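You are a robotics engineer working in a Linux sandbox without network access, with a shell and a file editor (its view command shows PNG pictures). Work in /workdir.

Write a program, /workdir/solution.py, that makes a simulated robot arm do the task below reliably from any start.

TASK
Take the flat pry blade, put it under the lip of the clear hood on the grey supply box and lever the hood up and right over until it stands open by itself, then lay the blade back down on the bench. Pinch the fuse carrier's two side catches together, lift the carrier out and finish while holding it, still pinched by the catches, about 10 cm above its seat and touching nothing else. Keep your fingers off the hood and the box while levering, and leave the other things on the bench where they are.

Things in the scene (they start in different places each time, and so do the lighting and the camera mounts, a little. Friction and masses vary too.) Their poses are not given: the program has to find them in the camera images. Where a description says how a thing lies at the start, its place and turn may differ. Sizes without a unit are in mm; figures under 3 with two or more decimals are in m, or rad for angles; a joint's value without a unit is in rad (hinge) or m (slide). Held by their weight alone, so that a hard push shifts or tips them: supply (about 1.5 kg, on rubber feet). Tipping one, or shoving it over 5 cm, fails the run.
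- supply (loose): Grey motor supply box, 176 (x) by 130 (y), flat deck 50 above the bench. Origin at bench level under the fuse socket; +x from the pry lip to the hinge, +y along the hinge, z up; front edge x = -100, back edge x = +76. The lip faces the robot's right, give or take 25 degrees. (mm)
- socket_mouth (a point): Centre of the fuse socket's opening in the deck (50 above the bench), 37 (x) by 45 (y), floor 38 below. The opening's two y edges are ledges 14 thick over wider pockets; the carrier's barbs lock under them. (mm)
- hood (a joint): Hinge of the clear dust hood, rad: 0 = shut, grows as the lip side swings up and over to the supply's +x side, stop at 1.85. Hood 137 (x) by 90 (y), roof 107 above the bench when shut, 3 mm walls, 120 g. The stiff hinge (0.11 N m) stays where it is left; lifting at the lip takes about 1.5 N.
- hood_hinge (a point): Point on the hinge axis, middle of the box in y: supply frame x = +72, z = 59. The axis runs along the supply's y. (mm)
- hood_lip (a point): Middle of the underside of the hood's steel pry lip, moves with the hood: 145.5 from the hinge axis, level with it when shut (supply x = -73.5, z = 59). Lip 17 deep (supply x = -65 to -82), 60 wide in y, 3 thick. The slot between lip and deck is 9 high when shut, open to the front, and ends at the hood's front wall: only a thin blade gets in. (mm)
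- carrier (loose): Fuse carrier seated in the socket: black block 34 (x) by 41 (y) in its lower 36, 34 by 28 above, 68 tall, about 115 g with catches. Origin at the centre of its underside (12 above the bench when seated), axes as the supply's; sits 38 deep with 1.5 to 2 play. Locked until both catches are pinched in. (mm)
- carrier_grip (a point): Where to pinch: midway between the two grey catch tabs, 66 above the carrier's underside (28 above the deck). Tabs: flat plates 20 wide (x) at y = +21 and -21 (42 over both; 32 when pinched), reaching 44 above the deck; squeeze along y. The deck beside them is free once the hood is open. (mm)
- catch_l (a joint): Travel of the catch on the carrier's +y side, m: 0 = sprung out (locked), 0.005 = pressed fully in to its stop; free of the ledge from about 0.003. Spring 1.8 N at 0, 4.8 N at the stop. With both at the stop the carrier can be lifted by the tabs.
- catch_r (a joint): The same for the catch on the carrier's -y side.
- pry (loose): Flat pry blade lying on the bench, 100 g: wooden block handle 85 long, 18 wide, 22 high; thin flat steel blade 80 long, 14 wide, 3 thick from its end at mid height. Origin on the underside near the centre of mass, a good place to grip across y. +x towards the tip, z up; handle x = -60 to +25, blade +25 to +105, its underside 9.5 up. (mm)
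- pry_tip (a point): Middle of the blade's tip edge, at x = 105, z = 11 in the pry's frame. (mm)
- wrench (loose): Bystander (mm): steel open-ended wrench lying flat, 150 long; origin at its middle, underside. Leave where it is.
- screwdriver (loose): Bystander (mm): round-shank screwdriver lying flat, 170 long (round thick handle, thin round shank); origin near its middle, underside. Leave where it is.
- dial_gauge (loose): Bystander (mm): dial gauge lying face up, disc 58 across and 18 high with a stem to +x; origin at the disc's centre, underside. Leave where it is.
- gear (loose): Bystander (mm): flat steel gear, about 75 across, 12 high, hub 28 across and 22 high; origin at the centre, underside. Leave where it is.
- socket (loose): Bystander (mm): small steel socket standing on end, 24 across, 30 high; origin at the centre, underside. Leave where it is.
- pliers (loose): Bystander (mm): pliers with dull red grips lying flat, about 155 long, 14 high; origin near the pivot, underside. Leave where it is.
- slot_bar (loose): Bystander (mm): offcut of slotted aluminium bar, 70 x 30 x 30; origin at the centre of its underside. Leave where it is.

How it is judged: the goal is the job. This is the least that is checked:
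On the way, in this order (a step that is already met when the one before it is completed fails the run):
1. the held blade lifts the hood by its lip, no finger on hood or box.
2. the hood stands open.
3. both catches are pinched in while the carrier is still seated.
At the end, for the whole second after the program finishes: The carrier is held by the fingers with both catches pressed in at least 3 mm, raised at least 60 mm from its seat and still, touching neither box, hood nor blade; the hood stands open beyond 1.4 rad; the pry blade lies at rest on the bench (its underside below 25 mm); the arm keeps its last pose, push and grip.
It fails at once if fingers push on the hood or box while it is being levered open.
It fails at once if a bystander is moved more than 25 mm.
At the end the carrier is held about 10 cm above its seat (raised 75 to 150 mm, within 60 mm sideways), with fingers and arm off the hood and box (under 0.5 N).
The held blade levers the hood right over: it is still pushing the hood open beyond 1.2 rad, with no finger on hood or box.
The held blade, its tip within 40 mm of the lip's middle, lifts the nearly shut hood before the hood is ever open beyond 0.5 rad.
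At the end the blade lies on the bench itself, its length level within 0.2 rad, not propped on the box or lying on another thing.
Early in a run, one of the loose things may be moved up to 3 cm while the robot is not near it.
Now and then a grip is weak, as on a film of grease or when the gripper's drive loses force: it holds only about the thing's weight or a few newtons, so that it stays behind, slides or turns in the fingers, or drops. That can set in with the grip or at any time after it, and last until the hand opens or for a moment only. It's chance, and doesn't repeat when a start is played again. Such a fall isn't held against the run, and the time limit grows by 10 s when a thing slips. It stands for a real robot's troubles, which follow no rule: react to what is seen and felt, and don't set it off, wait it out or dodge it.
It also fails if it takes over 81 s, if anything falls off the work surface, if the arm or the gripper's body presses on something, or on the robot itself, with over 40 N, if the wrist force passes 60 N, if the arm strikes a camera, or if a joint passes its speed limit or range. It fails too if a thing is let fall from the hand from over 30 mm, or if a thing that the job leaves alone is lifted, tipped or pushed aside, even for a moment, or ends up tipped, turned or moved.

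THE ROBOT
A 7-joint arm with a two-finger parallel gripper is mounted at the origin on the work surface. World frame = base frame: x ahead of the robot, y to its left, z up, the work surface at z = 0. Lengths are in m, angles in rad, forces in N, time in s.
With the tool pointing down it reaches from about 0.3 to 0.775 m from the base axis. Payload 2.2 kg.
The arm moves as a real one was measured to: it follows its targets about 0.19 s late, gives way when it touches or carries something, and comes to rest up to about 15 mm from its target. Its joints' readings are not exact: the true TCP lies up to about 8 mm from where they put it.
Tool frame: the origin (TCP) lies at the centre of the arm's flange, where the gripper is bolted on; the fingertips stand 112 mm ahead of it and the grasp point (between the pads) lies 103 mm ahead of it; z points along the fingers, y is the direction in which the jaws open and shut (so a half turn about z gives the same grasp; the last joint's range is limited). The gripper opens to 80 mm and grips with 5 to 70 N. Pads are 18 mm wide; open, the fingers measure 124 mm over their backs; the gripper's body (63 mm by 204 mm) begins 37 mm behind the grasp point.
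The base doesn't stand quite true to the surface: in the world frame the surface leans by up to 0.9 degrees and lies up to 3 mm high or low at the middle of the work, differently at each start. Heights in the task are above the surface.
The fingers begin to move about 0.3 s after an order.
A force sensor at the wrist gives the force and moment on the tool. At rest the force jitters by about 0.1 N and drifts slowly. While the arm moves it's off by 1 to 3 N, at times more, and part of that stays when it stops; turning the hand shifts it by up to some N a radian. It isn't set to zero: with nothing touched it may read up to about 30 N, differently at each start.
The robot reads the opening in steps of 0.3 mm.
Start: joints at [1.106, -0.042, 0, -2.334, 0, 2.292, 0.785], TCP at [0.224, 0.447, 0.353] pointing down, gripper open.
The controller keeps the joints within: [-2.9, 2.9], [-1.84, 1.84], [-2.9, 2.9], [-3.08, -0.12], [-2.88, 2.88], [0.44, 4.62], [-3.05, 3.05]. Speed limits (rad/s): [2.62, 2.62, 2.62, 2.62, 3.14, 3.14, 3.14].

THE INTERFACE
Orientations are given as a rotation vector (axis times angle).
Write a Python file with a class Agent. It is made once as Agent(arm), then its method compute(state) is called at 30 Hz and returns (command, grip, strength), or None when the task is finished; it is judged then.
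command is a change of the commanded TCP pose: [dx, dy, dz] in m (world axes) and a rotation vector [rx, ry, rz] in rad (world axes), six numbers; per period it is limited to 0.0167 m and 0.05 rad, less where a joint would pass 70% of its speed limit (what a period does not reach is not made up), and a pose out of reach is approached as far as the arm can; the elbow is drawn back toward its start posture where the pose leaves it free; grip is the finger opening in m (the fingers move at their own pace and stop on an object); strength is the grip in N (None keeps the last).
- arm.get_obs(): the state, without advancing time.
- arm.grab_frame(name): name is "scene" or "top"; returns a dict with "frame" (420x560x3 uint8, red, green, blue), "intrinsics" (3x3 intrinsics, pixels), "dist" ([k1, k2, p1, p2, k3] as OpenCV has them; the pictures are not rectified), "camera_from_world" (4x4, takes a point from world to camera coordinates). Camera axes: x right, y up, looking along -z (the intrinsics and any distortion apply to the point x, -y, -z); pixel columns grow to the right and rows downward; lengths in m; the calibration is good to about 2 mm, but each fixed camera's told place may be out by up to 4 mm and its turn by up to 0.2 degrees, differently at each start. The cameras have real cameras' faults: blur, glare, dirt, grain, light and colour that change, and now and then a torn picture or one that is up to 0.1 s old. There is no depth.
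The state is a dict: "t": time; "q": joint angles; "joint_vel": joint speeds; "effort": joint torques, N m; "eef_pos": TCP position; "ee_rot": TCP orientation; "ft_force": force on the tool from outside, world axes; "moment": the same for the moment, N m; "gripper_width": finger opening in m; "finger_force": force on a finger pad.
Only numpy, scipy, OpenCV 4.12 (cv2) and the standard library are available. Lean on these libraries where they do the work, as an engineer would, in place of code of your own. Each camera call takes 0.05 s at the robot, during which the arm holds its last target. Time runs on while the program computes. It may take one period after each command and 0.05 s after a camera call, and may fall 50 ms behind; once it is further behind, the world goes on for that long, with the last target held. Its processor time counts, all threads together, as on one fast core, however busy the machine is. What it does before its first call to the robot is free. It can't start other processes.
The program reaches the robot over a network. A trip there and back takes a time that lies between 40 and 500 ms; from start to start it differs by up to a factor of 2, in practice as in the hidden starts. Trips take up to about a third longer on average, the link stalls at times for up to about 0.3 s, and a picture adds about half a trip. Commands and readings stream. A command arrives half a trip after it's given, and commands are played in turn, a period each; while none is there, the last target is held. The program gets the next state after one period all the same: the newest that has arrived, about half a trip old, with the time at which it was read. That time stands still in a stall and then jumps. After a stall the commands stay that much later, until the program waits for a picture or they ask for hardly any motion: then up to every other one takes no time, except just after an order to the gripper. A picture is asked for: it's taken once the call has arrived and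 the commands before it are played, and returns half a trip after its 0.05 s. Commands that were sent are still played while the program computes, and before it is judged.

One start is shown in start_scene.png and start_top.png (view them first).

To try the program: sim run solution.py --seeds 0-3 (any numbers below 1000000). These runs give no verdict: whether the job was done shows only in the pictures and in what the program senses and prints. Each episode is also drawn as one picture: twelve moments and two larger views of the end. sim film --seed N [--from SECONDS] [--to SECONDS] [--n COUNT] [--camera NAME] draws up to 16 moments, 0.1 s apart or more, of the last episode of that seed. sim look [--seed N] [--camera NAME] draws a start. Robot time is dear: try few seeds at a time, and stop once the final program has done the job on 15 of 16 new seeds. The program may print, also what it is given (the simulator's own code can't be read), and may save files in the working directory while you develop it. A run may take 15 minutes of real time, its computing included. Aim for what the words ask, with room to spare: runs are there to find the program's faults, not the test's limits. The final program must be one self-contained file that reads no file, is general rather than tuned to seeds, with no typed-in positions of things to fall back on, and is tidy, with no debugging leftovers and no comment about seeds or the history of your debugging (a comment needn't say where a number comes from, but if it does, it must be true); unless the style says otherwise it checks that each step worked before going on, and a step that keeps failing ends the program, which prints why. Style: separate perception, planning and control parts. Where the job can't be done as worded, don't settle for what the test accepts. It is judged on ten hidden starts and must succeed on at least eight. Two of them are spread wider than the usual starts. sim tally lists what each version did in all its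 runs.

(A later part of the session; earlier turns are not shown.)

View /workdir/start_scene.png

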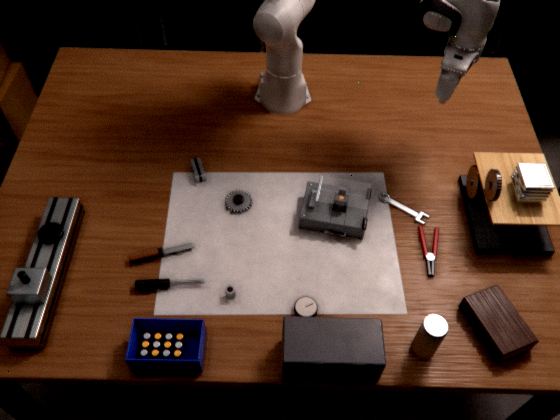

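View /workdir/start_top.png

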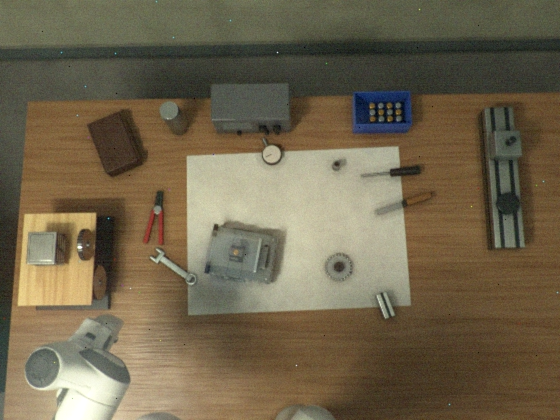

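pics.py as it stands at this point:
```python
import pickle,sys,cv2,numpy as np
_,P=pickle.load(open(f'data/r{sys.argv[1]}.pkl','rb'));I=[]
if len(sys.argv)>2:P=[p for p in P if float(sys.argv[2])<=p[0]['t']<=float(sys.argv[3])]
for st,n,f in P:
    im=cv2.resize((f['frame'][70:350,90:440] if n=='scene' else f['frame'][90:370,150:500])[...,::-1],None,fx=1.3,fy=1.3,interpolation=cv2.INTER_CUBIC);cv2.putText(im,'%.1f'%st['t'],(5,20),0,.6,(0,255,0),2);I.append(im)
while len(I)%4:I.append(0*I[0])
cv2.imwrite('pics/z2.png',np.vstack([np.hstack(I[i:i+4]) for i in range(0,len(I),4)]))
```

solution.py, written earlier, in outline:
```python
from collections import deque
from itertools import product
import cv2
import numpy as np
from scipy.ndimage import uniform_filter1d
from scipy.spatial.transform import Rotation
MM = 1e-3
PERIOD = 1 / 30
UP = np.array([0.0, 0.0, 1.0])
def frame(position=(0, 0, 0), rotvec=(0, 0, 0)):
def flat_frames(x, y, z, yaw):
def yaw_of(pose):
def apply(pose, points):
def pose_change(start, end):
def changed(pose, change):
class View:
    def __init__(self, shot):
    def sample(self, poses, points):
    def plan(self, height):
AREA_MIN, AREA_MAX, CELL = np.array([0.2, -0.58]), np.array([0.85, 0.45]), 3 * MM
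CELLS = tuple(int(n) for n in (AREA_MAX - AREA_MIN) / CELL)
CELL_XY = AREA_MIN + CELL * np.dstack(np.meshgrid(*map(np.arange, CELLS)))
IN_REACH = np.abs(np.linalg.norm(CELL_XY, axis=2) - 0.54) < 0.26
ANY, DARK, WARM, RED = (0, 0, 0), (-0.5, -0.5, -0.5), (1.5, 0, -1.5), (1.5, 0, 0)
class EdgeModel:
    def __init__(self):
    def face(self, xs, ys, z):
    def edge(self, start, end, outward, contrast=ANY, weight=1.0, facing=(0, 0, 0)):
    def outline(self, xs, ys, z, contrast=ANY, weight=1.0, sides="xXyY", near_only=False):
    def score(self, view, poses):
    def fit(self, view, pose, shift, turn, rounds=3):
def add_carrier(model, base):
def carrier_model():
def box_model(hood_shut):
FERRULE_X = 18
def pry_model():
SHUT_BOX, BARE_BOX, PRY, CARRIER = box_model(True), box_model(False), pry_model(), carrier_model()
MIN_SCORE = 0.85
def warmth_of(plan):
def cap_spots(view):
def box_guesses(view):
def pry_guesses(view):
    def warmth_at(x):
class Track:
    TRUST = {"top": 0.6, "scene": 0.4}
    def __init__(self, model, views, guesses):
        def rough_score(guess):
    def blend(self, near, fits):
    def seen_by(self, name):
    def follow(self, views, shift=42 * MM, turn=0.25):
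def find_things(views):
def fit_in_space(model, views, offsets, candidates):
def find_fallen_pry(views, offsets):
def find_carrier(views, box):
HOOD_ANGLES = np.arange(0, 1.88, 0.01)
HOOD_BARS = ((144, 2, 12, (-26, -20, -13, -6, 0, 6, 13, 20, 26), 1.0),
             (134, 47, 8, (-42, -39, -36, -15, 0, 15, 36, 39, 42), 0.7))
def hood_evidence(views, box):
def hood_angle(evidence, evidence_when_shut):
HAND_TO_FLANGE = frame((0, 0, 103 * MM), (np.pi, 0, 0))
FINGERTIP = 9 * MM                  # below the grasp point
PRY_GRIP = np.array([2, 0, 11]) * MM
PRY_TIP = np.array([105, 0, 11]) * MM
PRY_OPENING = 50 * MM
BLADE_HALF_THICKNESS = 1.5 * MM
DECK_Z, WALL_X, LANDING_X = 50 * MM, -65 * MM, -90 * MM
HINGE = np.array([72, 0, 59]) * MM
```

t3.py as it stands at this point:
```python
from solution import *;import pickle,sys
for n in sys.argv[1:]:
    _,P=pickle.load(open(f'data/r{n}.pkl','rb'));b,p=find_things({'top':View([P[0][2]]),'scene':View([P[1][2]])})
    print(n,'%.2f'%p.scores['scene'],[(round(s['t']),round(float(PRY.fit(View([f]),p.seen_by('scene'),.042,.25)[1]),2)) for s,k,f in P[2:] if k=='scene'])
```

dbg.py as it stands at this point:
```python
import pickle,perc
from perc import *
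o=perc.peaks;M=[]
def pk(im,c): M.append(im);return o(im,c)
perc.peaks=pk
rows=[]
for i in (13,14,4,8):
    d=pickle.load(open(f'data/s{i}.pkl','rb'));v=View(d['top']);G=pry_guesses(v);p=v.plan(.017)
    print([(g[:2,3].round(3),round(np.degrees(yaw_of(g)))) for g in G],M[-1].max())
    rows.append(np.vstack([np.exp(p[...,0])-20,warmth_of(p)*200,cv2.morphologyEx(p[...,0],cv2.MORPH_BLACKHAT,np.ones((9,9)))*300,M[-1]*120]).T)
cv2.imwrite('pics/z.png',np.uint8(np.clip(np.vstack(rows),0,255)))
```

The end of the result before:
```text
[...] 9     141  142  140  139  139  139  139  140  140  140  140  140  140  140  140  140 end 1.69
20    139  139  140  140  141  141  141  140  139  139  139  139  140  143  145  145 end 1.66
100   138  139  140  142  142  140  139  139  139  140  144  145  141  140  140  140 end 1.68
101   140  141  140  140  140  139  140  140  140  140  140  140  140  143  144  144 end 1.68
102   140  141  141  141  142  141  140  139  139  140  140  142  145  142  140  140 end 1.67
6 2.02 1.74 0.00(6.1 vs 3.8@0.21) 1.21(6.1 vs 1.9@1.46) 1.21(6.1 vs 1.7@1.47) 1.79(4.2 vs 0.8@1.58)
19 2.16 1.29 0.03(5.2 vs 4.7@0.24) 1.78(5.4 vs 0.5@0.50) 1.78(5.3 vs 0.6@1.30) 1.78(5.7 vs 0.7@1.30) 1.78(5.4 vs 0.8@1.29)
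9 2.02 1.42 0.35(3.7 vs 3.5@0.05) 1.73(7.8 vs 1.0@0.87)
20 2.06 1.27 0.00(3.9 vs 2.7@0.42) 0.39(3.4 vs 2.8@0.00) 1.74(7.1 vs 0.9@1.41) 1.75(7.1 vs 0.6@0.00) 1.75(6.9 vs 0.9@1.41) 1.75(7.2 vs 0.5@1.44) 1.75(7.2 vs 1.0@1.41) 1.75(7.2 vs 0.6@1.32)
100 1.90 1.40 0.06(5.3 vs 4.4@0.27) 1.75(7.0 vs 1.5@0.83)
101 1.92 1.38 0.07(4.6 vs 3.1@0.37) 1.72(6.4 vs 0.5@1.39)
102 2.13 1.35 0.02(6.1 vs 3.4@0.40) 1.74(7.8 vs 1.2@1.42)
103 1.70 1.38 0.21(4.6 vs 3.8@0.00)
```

```bash
cd /workdir; cat > t4.py <<'E'
from solution import *;import pickle,sys
rows=[]
for n in sys.argv[1:]:
    L,P=pickle.load(open(f'data/r{n}.pkl','rb'));V={'top':View(P[0][2]),'scene':View(P[1][2])};b,p=find_things(V)
    print(n,p.pose[:2,3],np.degrees(yaw_of(p.pose)),p.scores,p.offsets,b.offsets,'minz',min(l[2][2,3] for l in L));I=[]
    for s,k,f in (P[:3]+[x for x in P[3:] if x[1]=='scene' and np.linalg.norm(x[0]['eef_pos'][:2]-p.pose[:2,3])<.1]+P)[:6]:
        v=View(f);T,sc=PRY.fit(v,p.seen_by(k),.042,.25)
        pr=lambda X:(lambda h:h[:,:2]/h[:,2:])(np.c_[X,np.ones(len(X))]@v.projection.T)
        c=np.int32(pr(apply(p.pose,[[.02,0,0]]))[0])-50;im=cv2.resize(f['frame'][c[1]:c[1]+100,c[0]:c[0]+100,::-1],None,fx=3,fy=3,interpolation=cv2.INTER_CUBIC)
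        for u in pr(apply(T,np.array([[-60,9,22],[-60,-9,22],[25,9,22],[25,-9,22],[105,7,12],[105,-7,12]])*MM)):cv2.circle(im,np.int32((u-c+.5)*3),1,(0,255,0))
        cv2.putText(im,'%s %.1f %.2f'%(n,s['t'],sc),(3,14),0,.5,(0,255,0));I.append(im)
    rows.append(np.hstack(I))
cv2.imwrite('pics/z.png',np.vstack(rows))
E
python3 t4.py 103 20 101 18 11; python3 pics.py 19 50 75; sim tally | tail -4
```

View /workdir/pics/z.png

View /workdir/pics/z2.png

```text
103 [ 0.47931629 -0.40134474] 97.76876646351201 {'top': np.float64(1.8209656883688532), 'scene': np.float64(0.9443011620547619)} {'top': array([-0.0013212 ,  0.00417335,  0.        ]), 'scene': array([ 0.00382166, -0.01207165,  0.        ])} {'top': array([-0.00068719,  0.00647278,  0.        ]), 'scene': array([ 0.00098424, -0.00927079,  0.        ])} minz 0.03114716902716841
20 [ 0.50933915 -0.40565452] 60.33932463179768 {'top': np.float64(1.5085628796368833), 'scene': np.float64(1.024184929144879)} {'top': array([ 0.00056085, -0.00061894,  0.        ]), 'scene': array([-0.00034024,  0.00136749,  0.        ])} {'top': array([-0.00234167,  0.00042138,  0.        ]), 'scene': array([ 0.00265976, -0.00047862,  0.        ])} minz 0.01750600064655855
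101 [ 0.62075196 -0.28265061] 114.92509330422727 {'top': np.float64(1.3849111038095812), 'scene': np.float64(1.3693280455656345)} {'top': array([0.00010921, 0.00041375, 0.        ]), 'scene': array([ 0.00029349, -0.00062768,  0.        ])} {'top': array([-0.00289079,  0.0004207 ,  0.        ]), 'scene': array([ 0.00329349, -0.0004793 ,  0.        ])} minz 0.013786663927112697
18 [ 0.41848086 -0.42703785] 72.35909514735401 {'top': np.float64(1.8736422561547337), 'scene': np.float64(1.1583601686172185)} {'top': array([-0.00150102, -0.0010676 ,  0.        ]), 'scene': array([0.003     , 0.00259026, 0.        ])} {'top': array([ 0.        , -0.00091743,  0.        ]), 'scene': array([0.      , 0.001069, 0.      ])} minz 0.012627341726291735
11 [ 0.48179636 -0.39206882] 88.24832358705737 {'top': np.float64(0.5258024484247846), 'scene': np.float64(1.4547041326916466)} {'top': array([-0.0022593 ,  0.00275122,  0.        ]), 'scene': array([ 0.00090402, -0.00149164,  0.        ])} {'top': array([-0.0052593 ,  0.00243615,  0.        ]), 'scene': array([ 0.00155499, -0.00072028,  0.        ])} minz 0.011651718787351203
version 7, dev.py: 3 runs, on seeds 3,6,17; peak wrist force 21 N, highest fall 24 mm, largest shift of a thing to be left alone 0 mm
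version 8, dev.py: 1 runs, on seeds 6; peak wrist force 11 N, highest fall 0 mm, largest shift of a thing to be left alone 0 mm
version 9, dev.py: 8 runs, on seeds 6,9,19-20,100-103; peak wrist force 17 N, highest fall 42 mm, largest shift of a thing to be left alone 0 mm
The program as it stands hasn't run.
```

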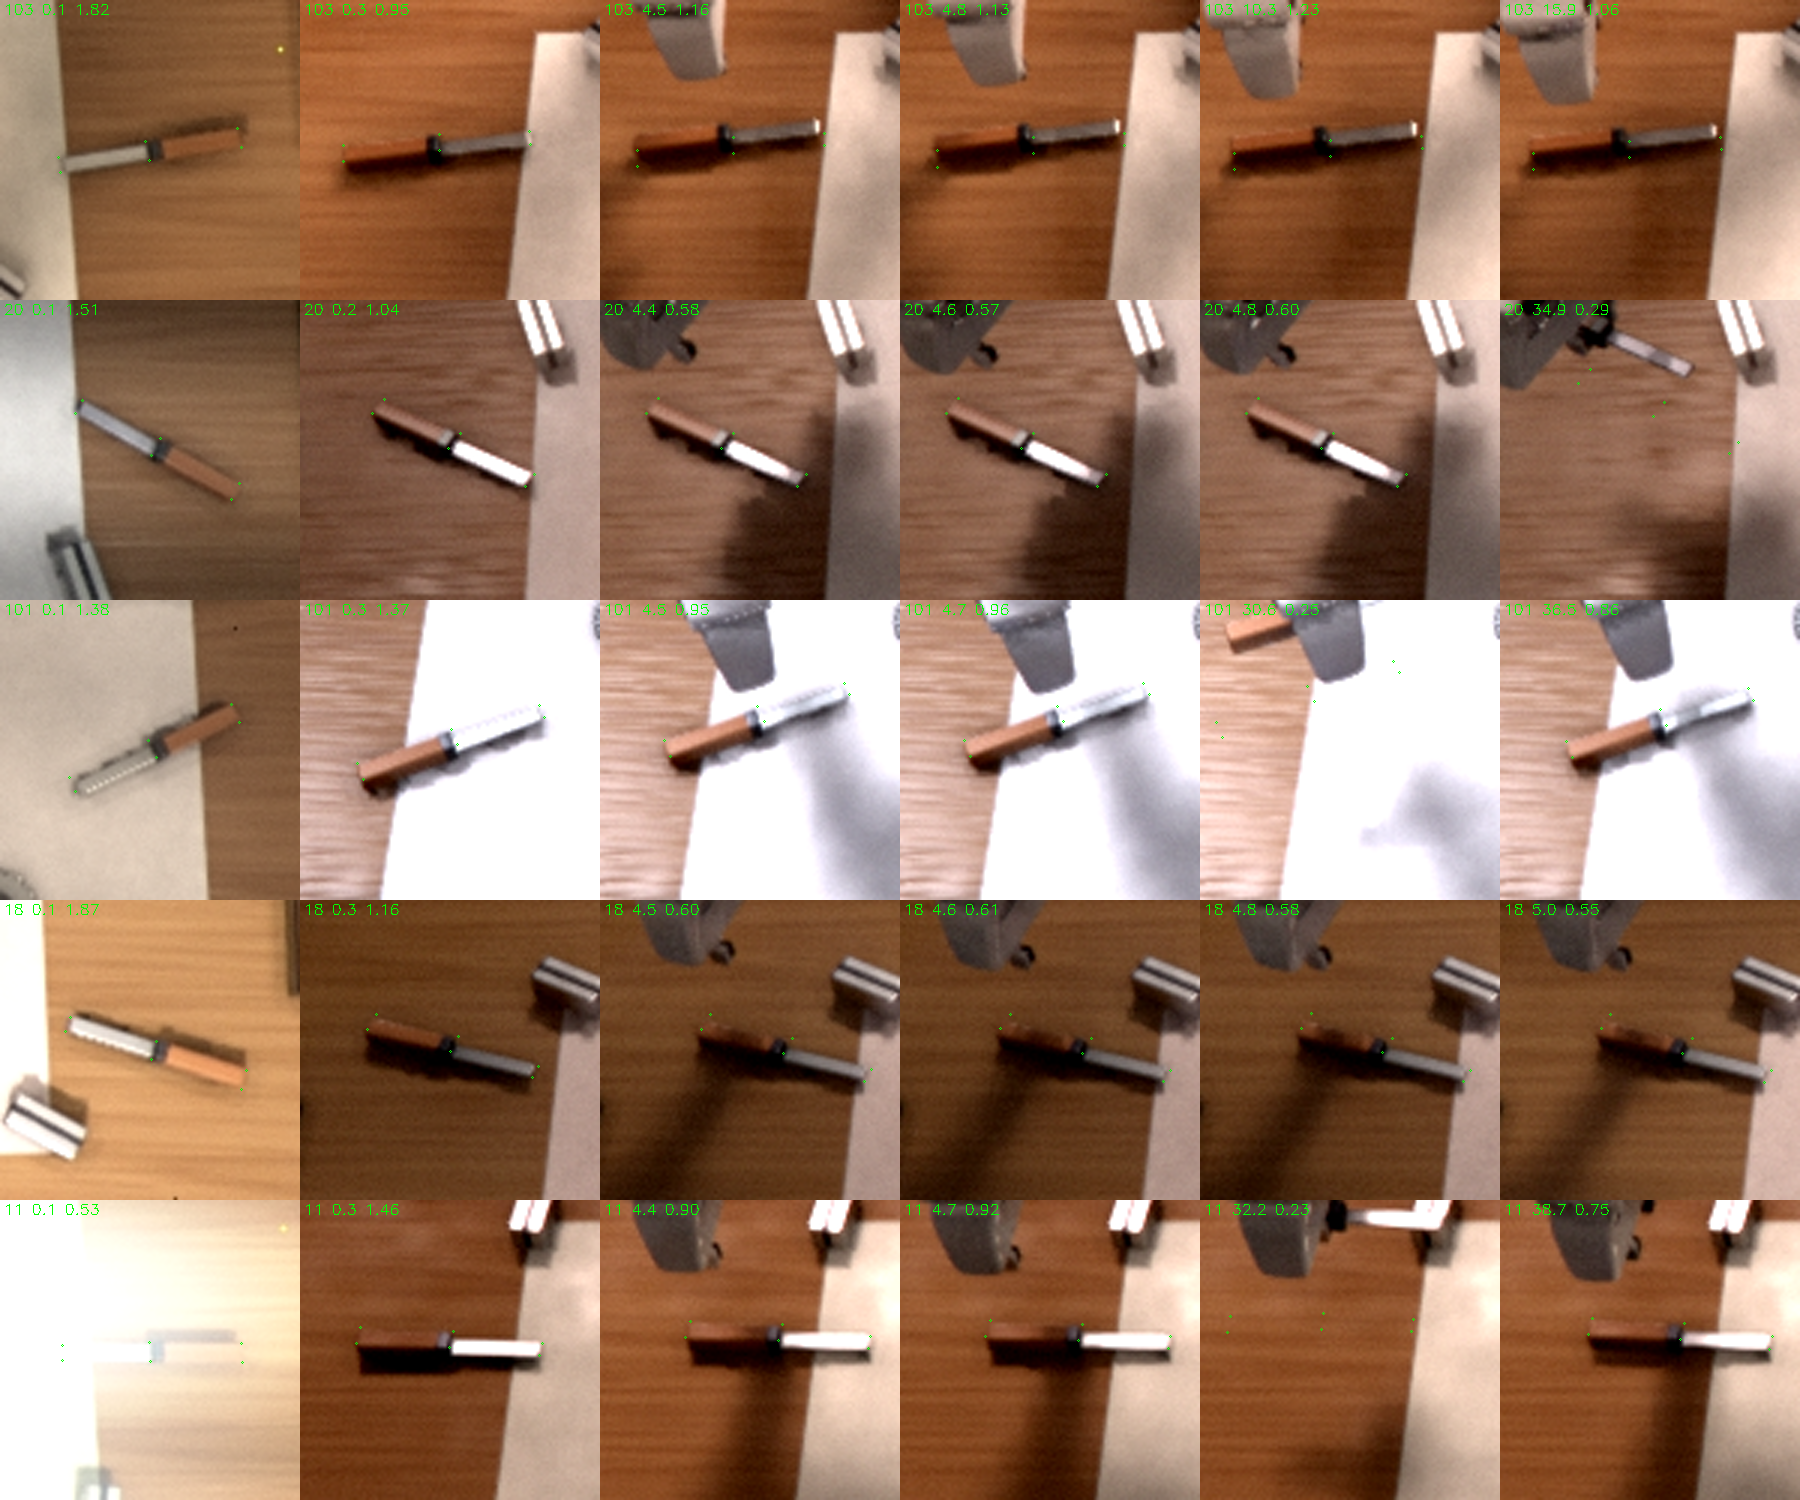

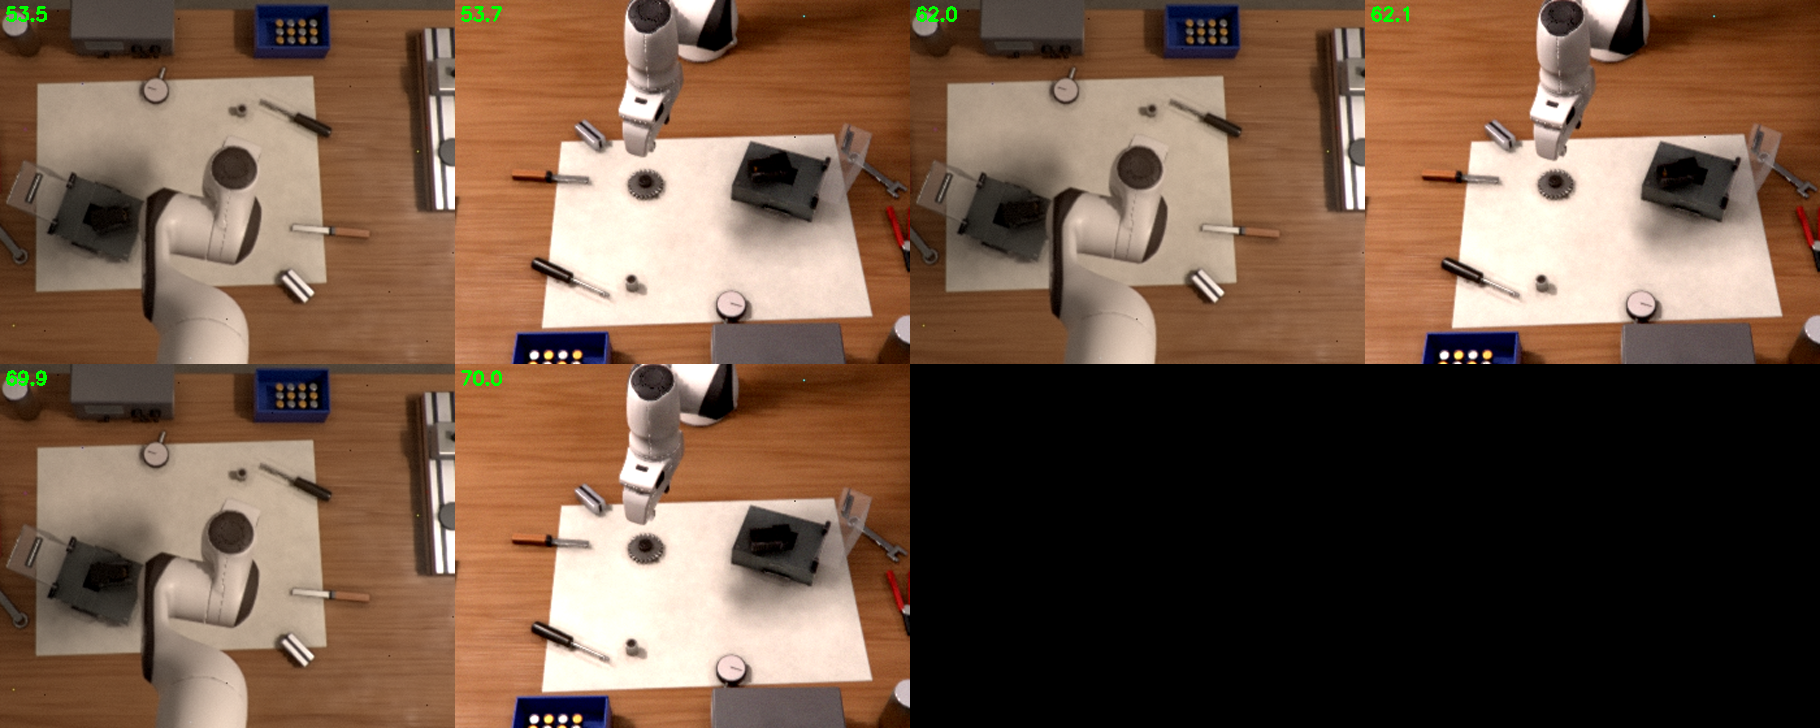

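```bash
cd /workdir; cat > t5.py <<'E'
from solution import *;import pickle
np.set_printoptions(precision=2,suppress=True,linewidth=220)
VV=[{n:View(d[n][0]) for n in('top','scene')} for d in [pickle.load(open(f'data/s{i}.pkl','rb')) for i in range(24)]]
R={n:pickle.load(open(f'data/r{n}.pkl','rb'))[1] for n in(100,101,102,103,3,19,9,11,18,20,13)}
VV+=[{'top':View(R[n][0][2]),'scene':View(R[n][1][2])} for n in(100,101,102,103)]
C=[(V['scene'],find_things(V)[1].seen_by('scene')) for V in VV];C.append((View(R[103][2][2]),frame((-.013,-.009,0))@C[-1][1]))
COOL=(-1.5,0,1.5)
for red,cool,bl in ((0,0,0),(.6,0,0),(0,.5,0),(.6,.5,0),(.6,.5,.4),(1,.8,0)):
    m=pry_model()
    if red:m.outline((-60,12),(-9,9),22,RED,red,"yY",near_only=True)
    if cool:m.outline((25,105),(-7,7),12,COOL,cool,"yY")
    if bl:m.outline((25,105),(-7,7),12,(0,0,1.5),bl,"yY")
    M=[];S=[]
    for v,T in C:
        T,s=m.fit(v,T,.004,.05);dx,dy,da=np.meshgrid(np.r_[-.03:-.0119:.002,.012:.031:.002],np.r_[-.01:.011:.002],np.r_[-.1:.11:.025])
        M.append(s-m.score(v,flat_frames(T[0,3]+dx,T[1,3]+dy,0,yaw_of(T)+da)).max());S.append(s)
    print(red,cool,bl,np.sort(M)[:6],np.sort(S)[:4],np.mean(S))
cap=EdgeModel();cap.outline((-6,6),(-6,6),69,WARM)
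for n,P in R.items():
    prs=[{'top':View(P[i][2]),'scene':View(P[i+1][2])} for i in range(len(P)-1) if P[i][1]=='top'];b,_=find_things(prs[0])
    for V in prs[1:5]:
        c=find_carrier(V,b)
        print(n,None if c is None else (apply(np.linalg.inv(b.pose)@hand_frame(c),CARRIER_GRIP)*1e3,np.array([cap.score(v,(frame(b.offsets[k])@hand_frame(c))[None])[0] for k,v in V.items()])))
E
python3 t5.py
```

```text
0 0 0 [-0.41  0.12  0.22  0.36  0.39  0.44] [0.72 0.95 1.01 1.04] 1.3483814128362654
0.6 0 0 [-0.31 -0.1   0.53  0.56  0.67  0.72] [0.76 0.9  1.   1.03] 1.357397280511654
0 0.5 0 [-0.11  0.13  0.43  0.45  0.54  0.61] [0.81 0.85 0.86 0.98] 1.226127788969332
0.6 0.5 0 [-0.32  0.35  0.57  0.65  0.75  0.89] [0.79 0.83 0.87 0.92] 1.2461803049333695
0.6 0.5 0.4 [0.26 0.42 0.53 0.62 0.66 0.75] [0.71 0.73 0.76 0.77] 1.1475878279192462
1 0.8 0 [-0.59  0.59  0.67  0.7   0.81  0.82] [0.33 0.8  0.86 0.89] 1.1931982762210864
100 (array([-3.58,  3.24, 72.37]), array([1.9 , 2.51]))
101 (array([ 1.52,  0.1 , 76.98]), array([2.29, 2.98]))
102 (array([ 1.55,  0.65, 77.72]), array([2.26, 2.87]))
3 (array([ 0.54,  1.54, 74.7 ]), array([2.06, 3.01]))
3 (array([ 0.63,  3.32, 98.38]), array([2.21, 2.96]))
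19 (array([ 1.18,  1.23, 80.34]), array([2.33, 3.12]))
19 (array([-60.8 , -29.08,  73.98]), array([0.89, 2.93]))
19 (array([-59.65, -37.69,  70.95]), array([1.41, 2.97]))
19 (array([-59.51, -29.78,  88.82]), array([1.79, 1.34]))
9 (array([-0.09,  0.78, 73.2 ]), array([2.11, 2.99]))
11 (array([ 0.91, -0.49, 78.42]), array([2.03, 2.99]))
11 (array([ 1.75, -1.44, 79.24]), array([1.91, 3.07]))
18 (array([-1.52,  1.48, 73.98]), array([1.72, 2.28]))
18 (array([ 2.56, -1.19, 73.17]), array([2.22, 1.56]))
18 (array([-1.65,  1.68, 73.  ]), array([2.21, 2.42]))
20 (array([ 0.62, -0.37, 77.54]), array([1.96, 2.35]))
20 (array([-1.22, -3.29, 82.76]), array([2.36, 2.75]))
20 (array([-2.51, -0.61, 82.15]), array([2.4 , 2.96]))
20 (array([-1.86, -2.74, 85.16]), array([2.45, 2.89]))
13 (array([-1.2 , -0.37, 76.96]), array([2.2 , 2.79]))
```

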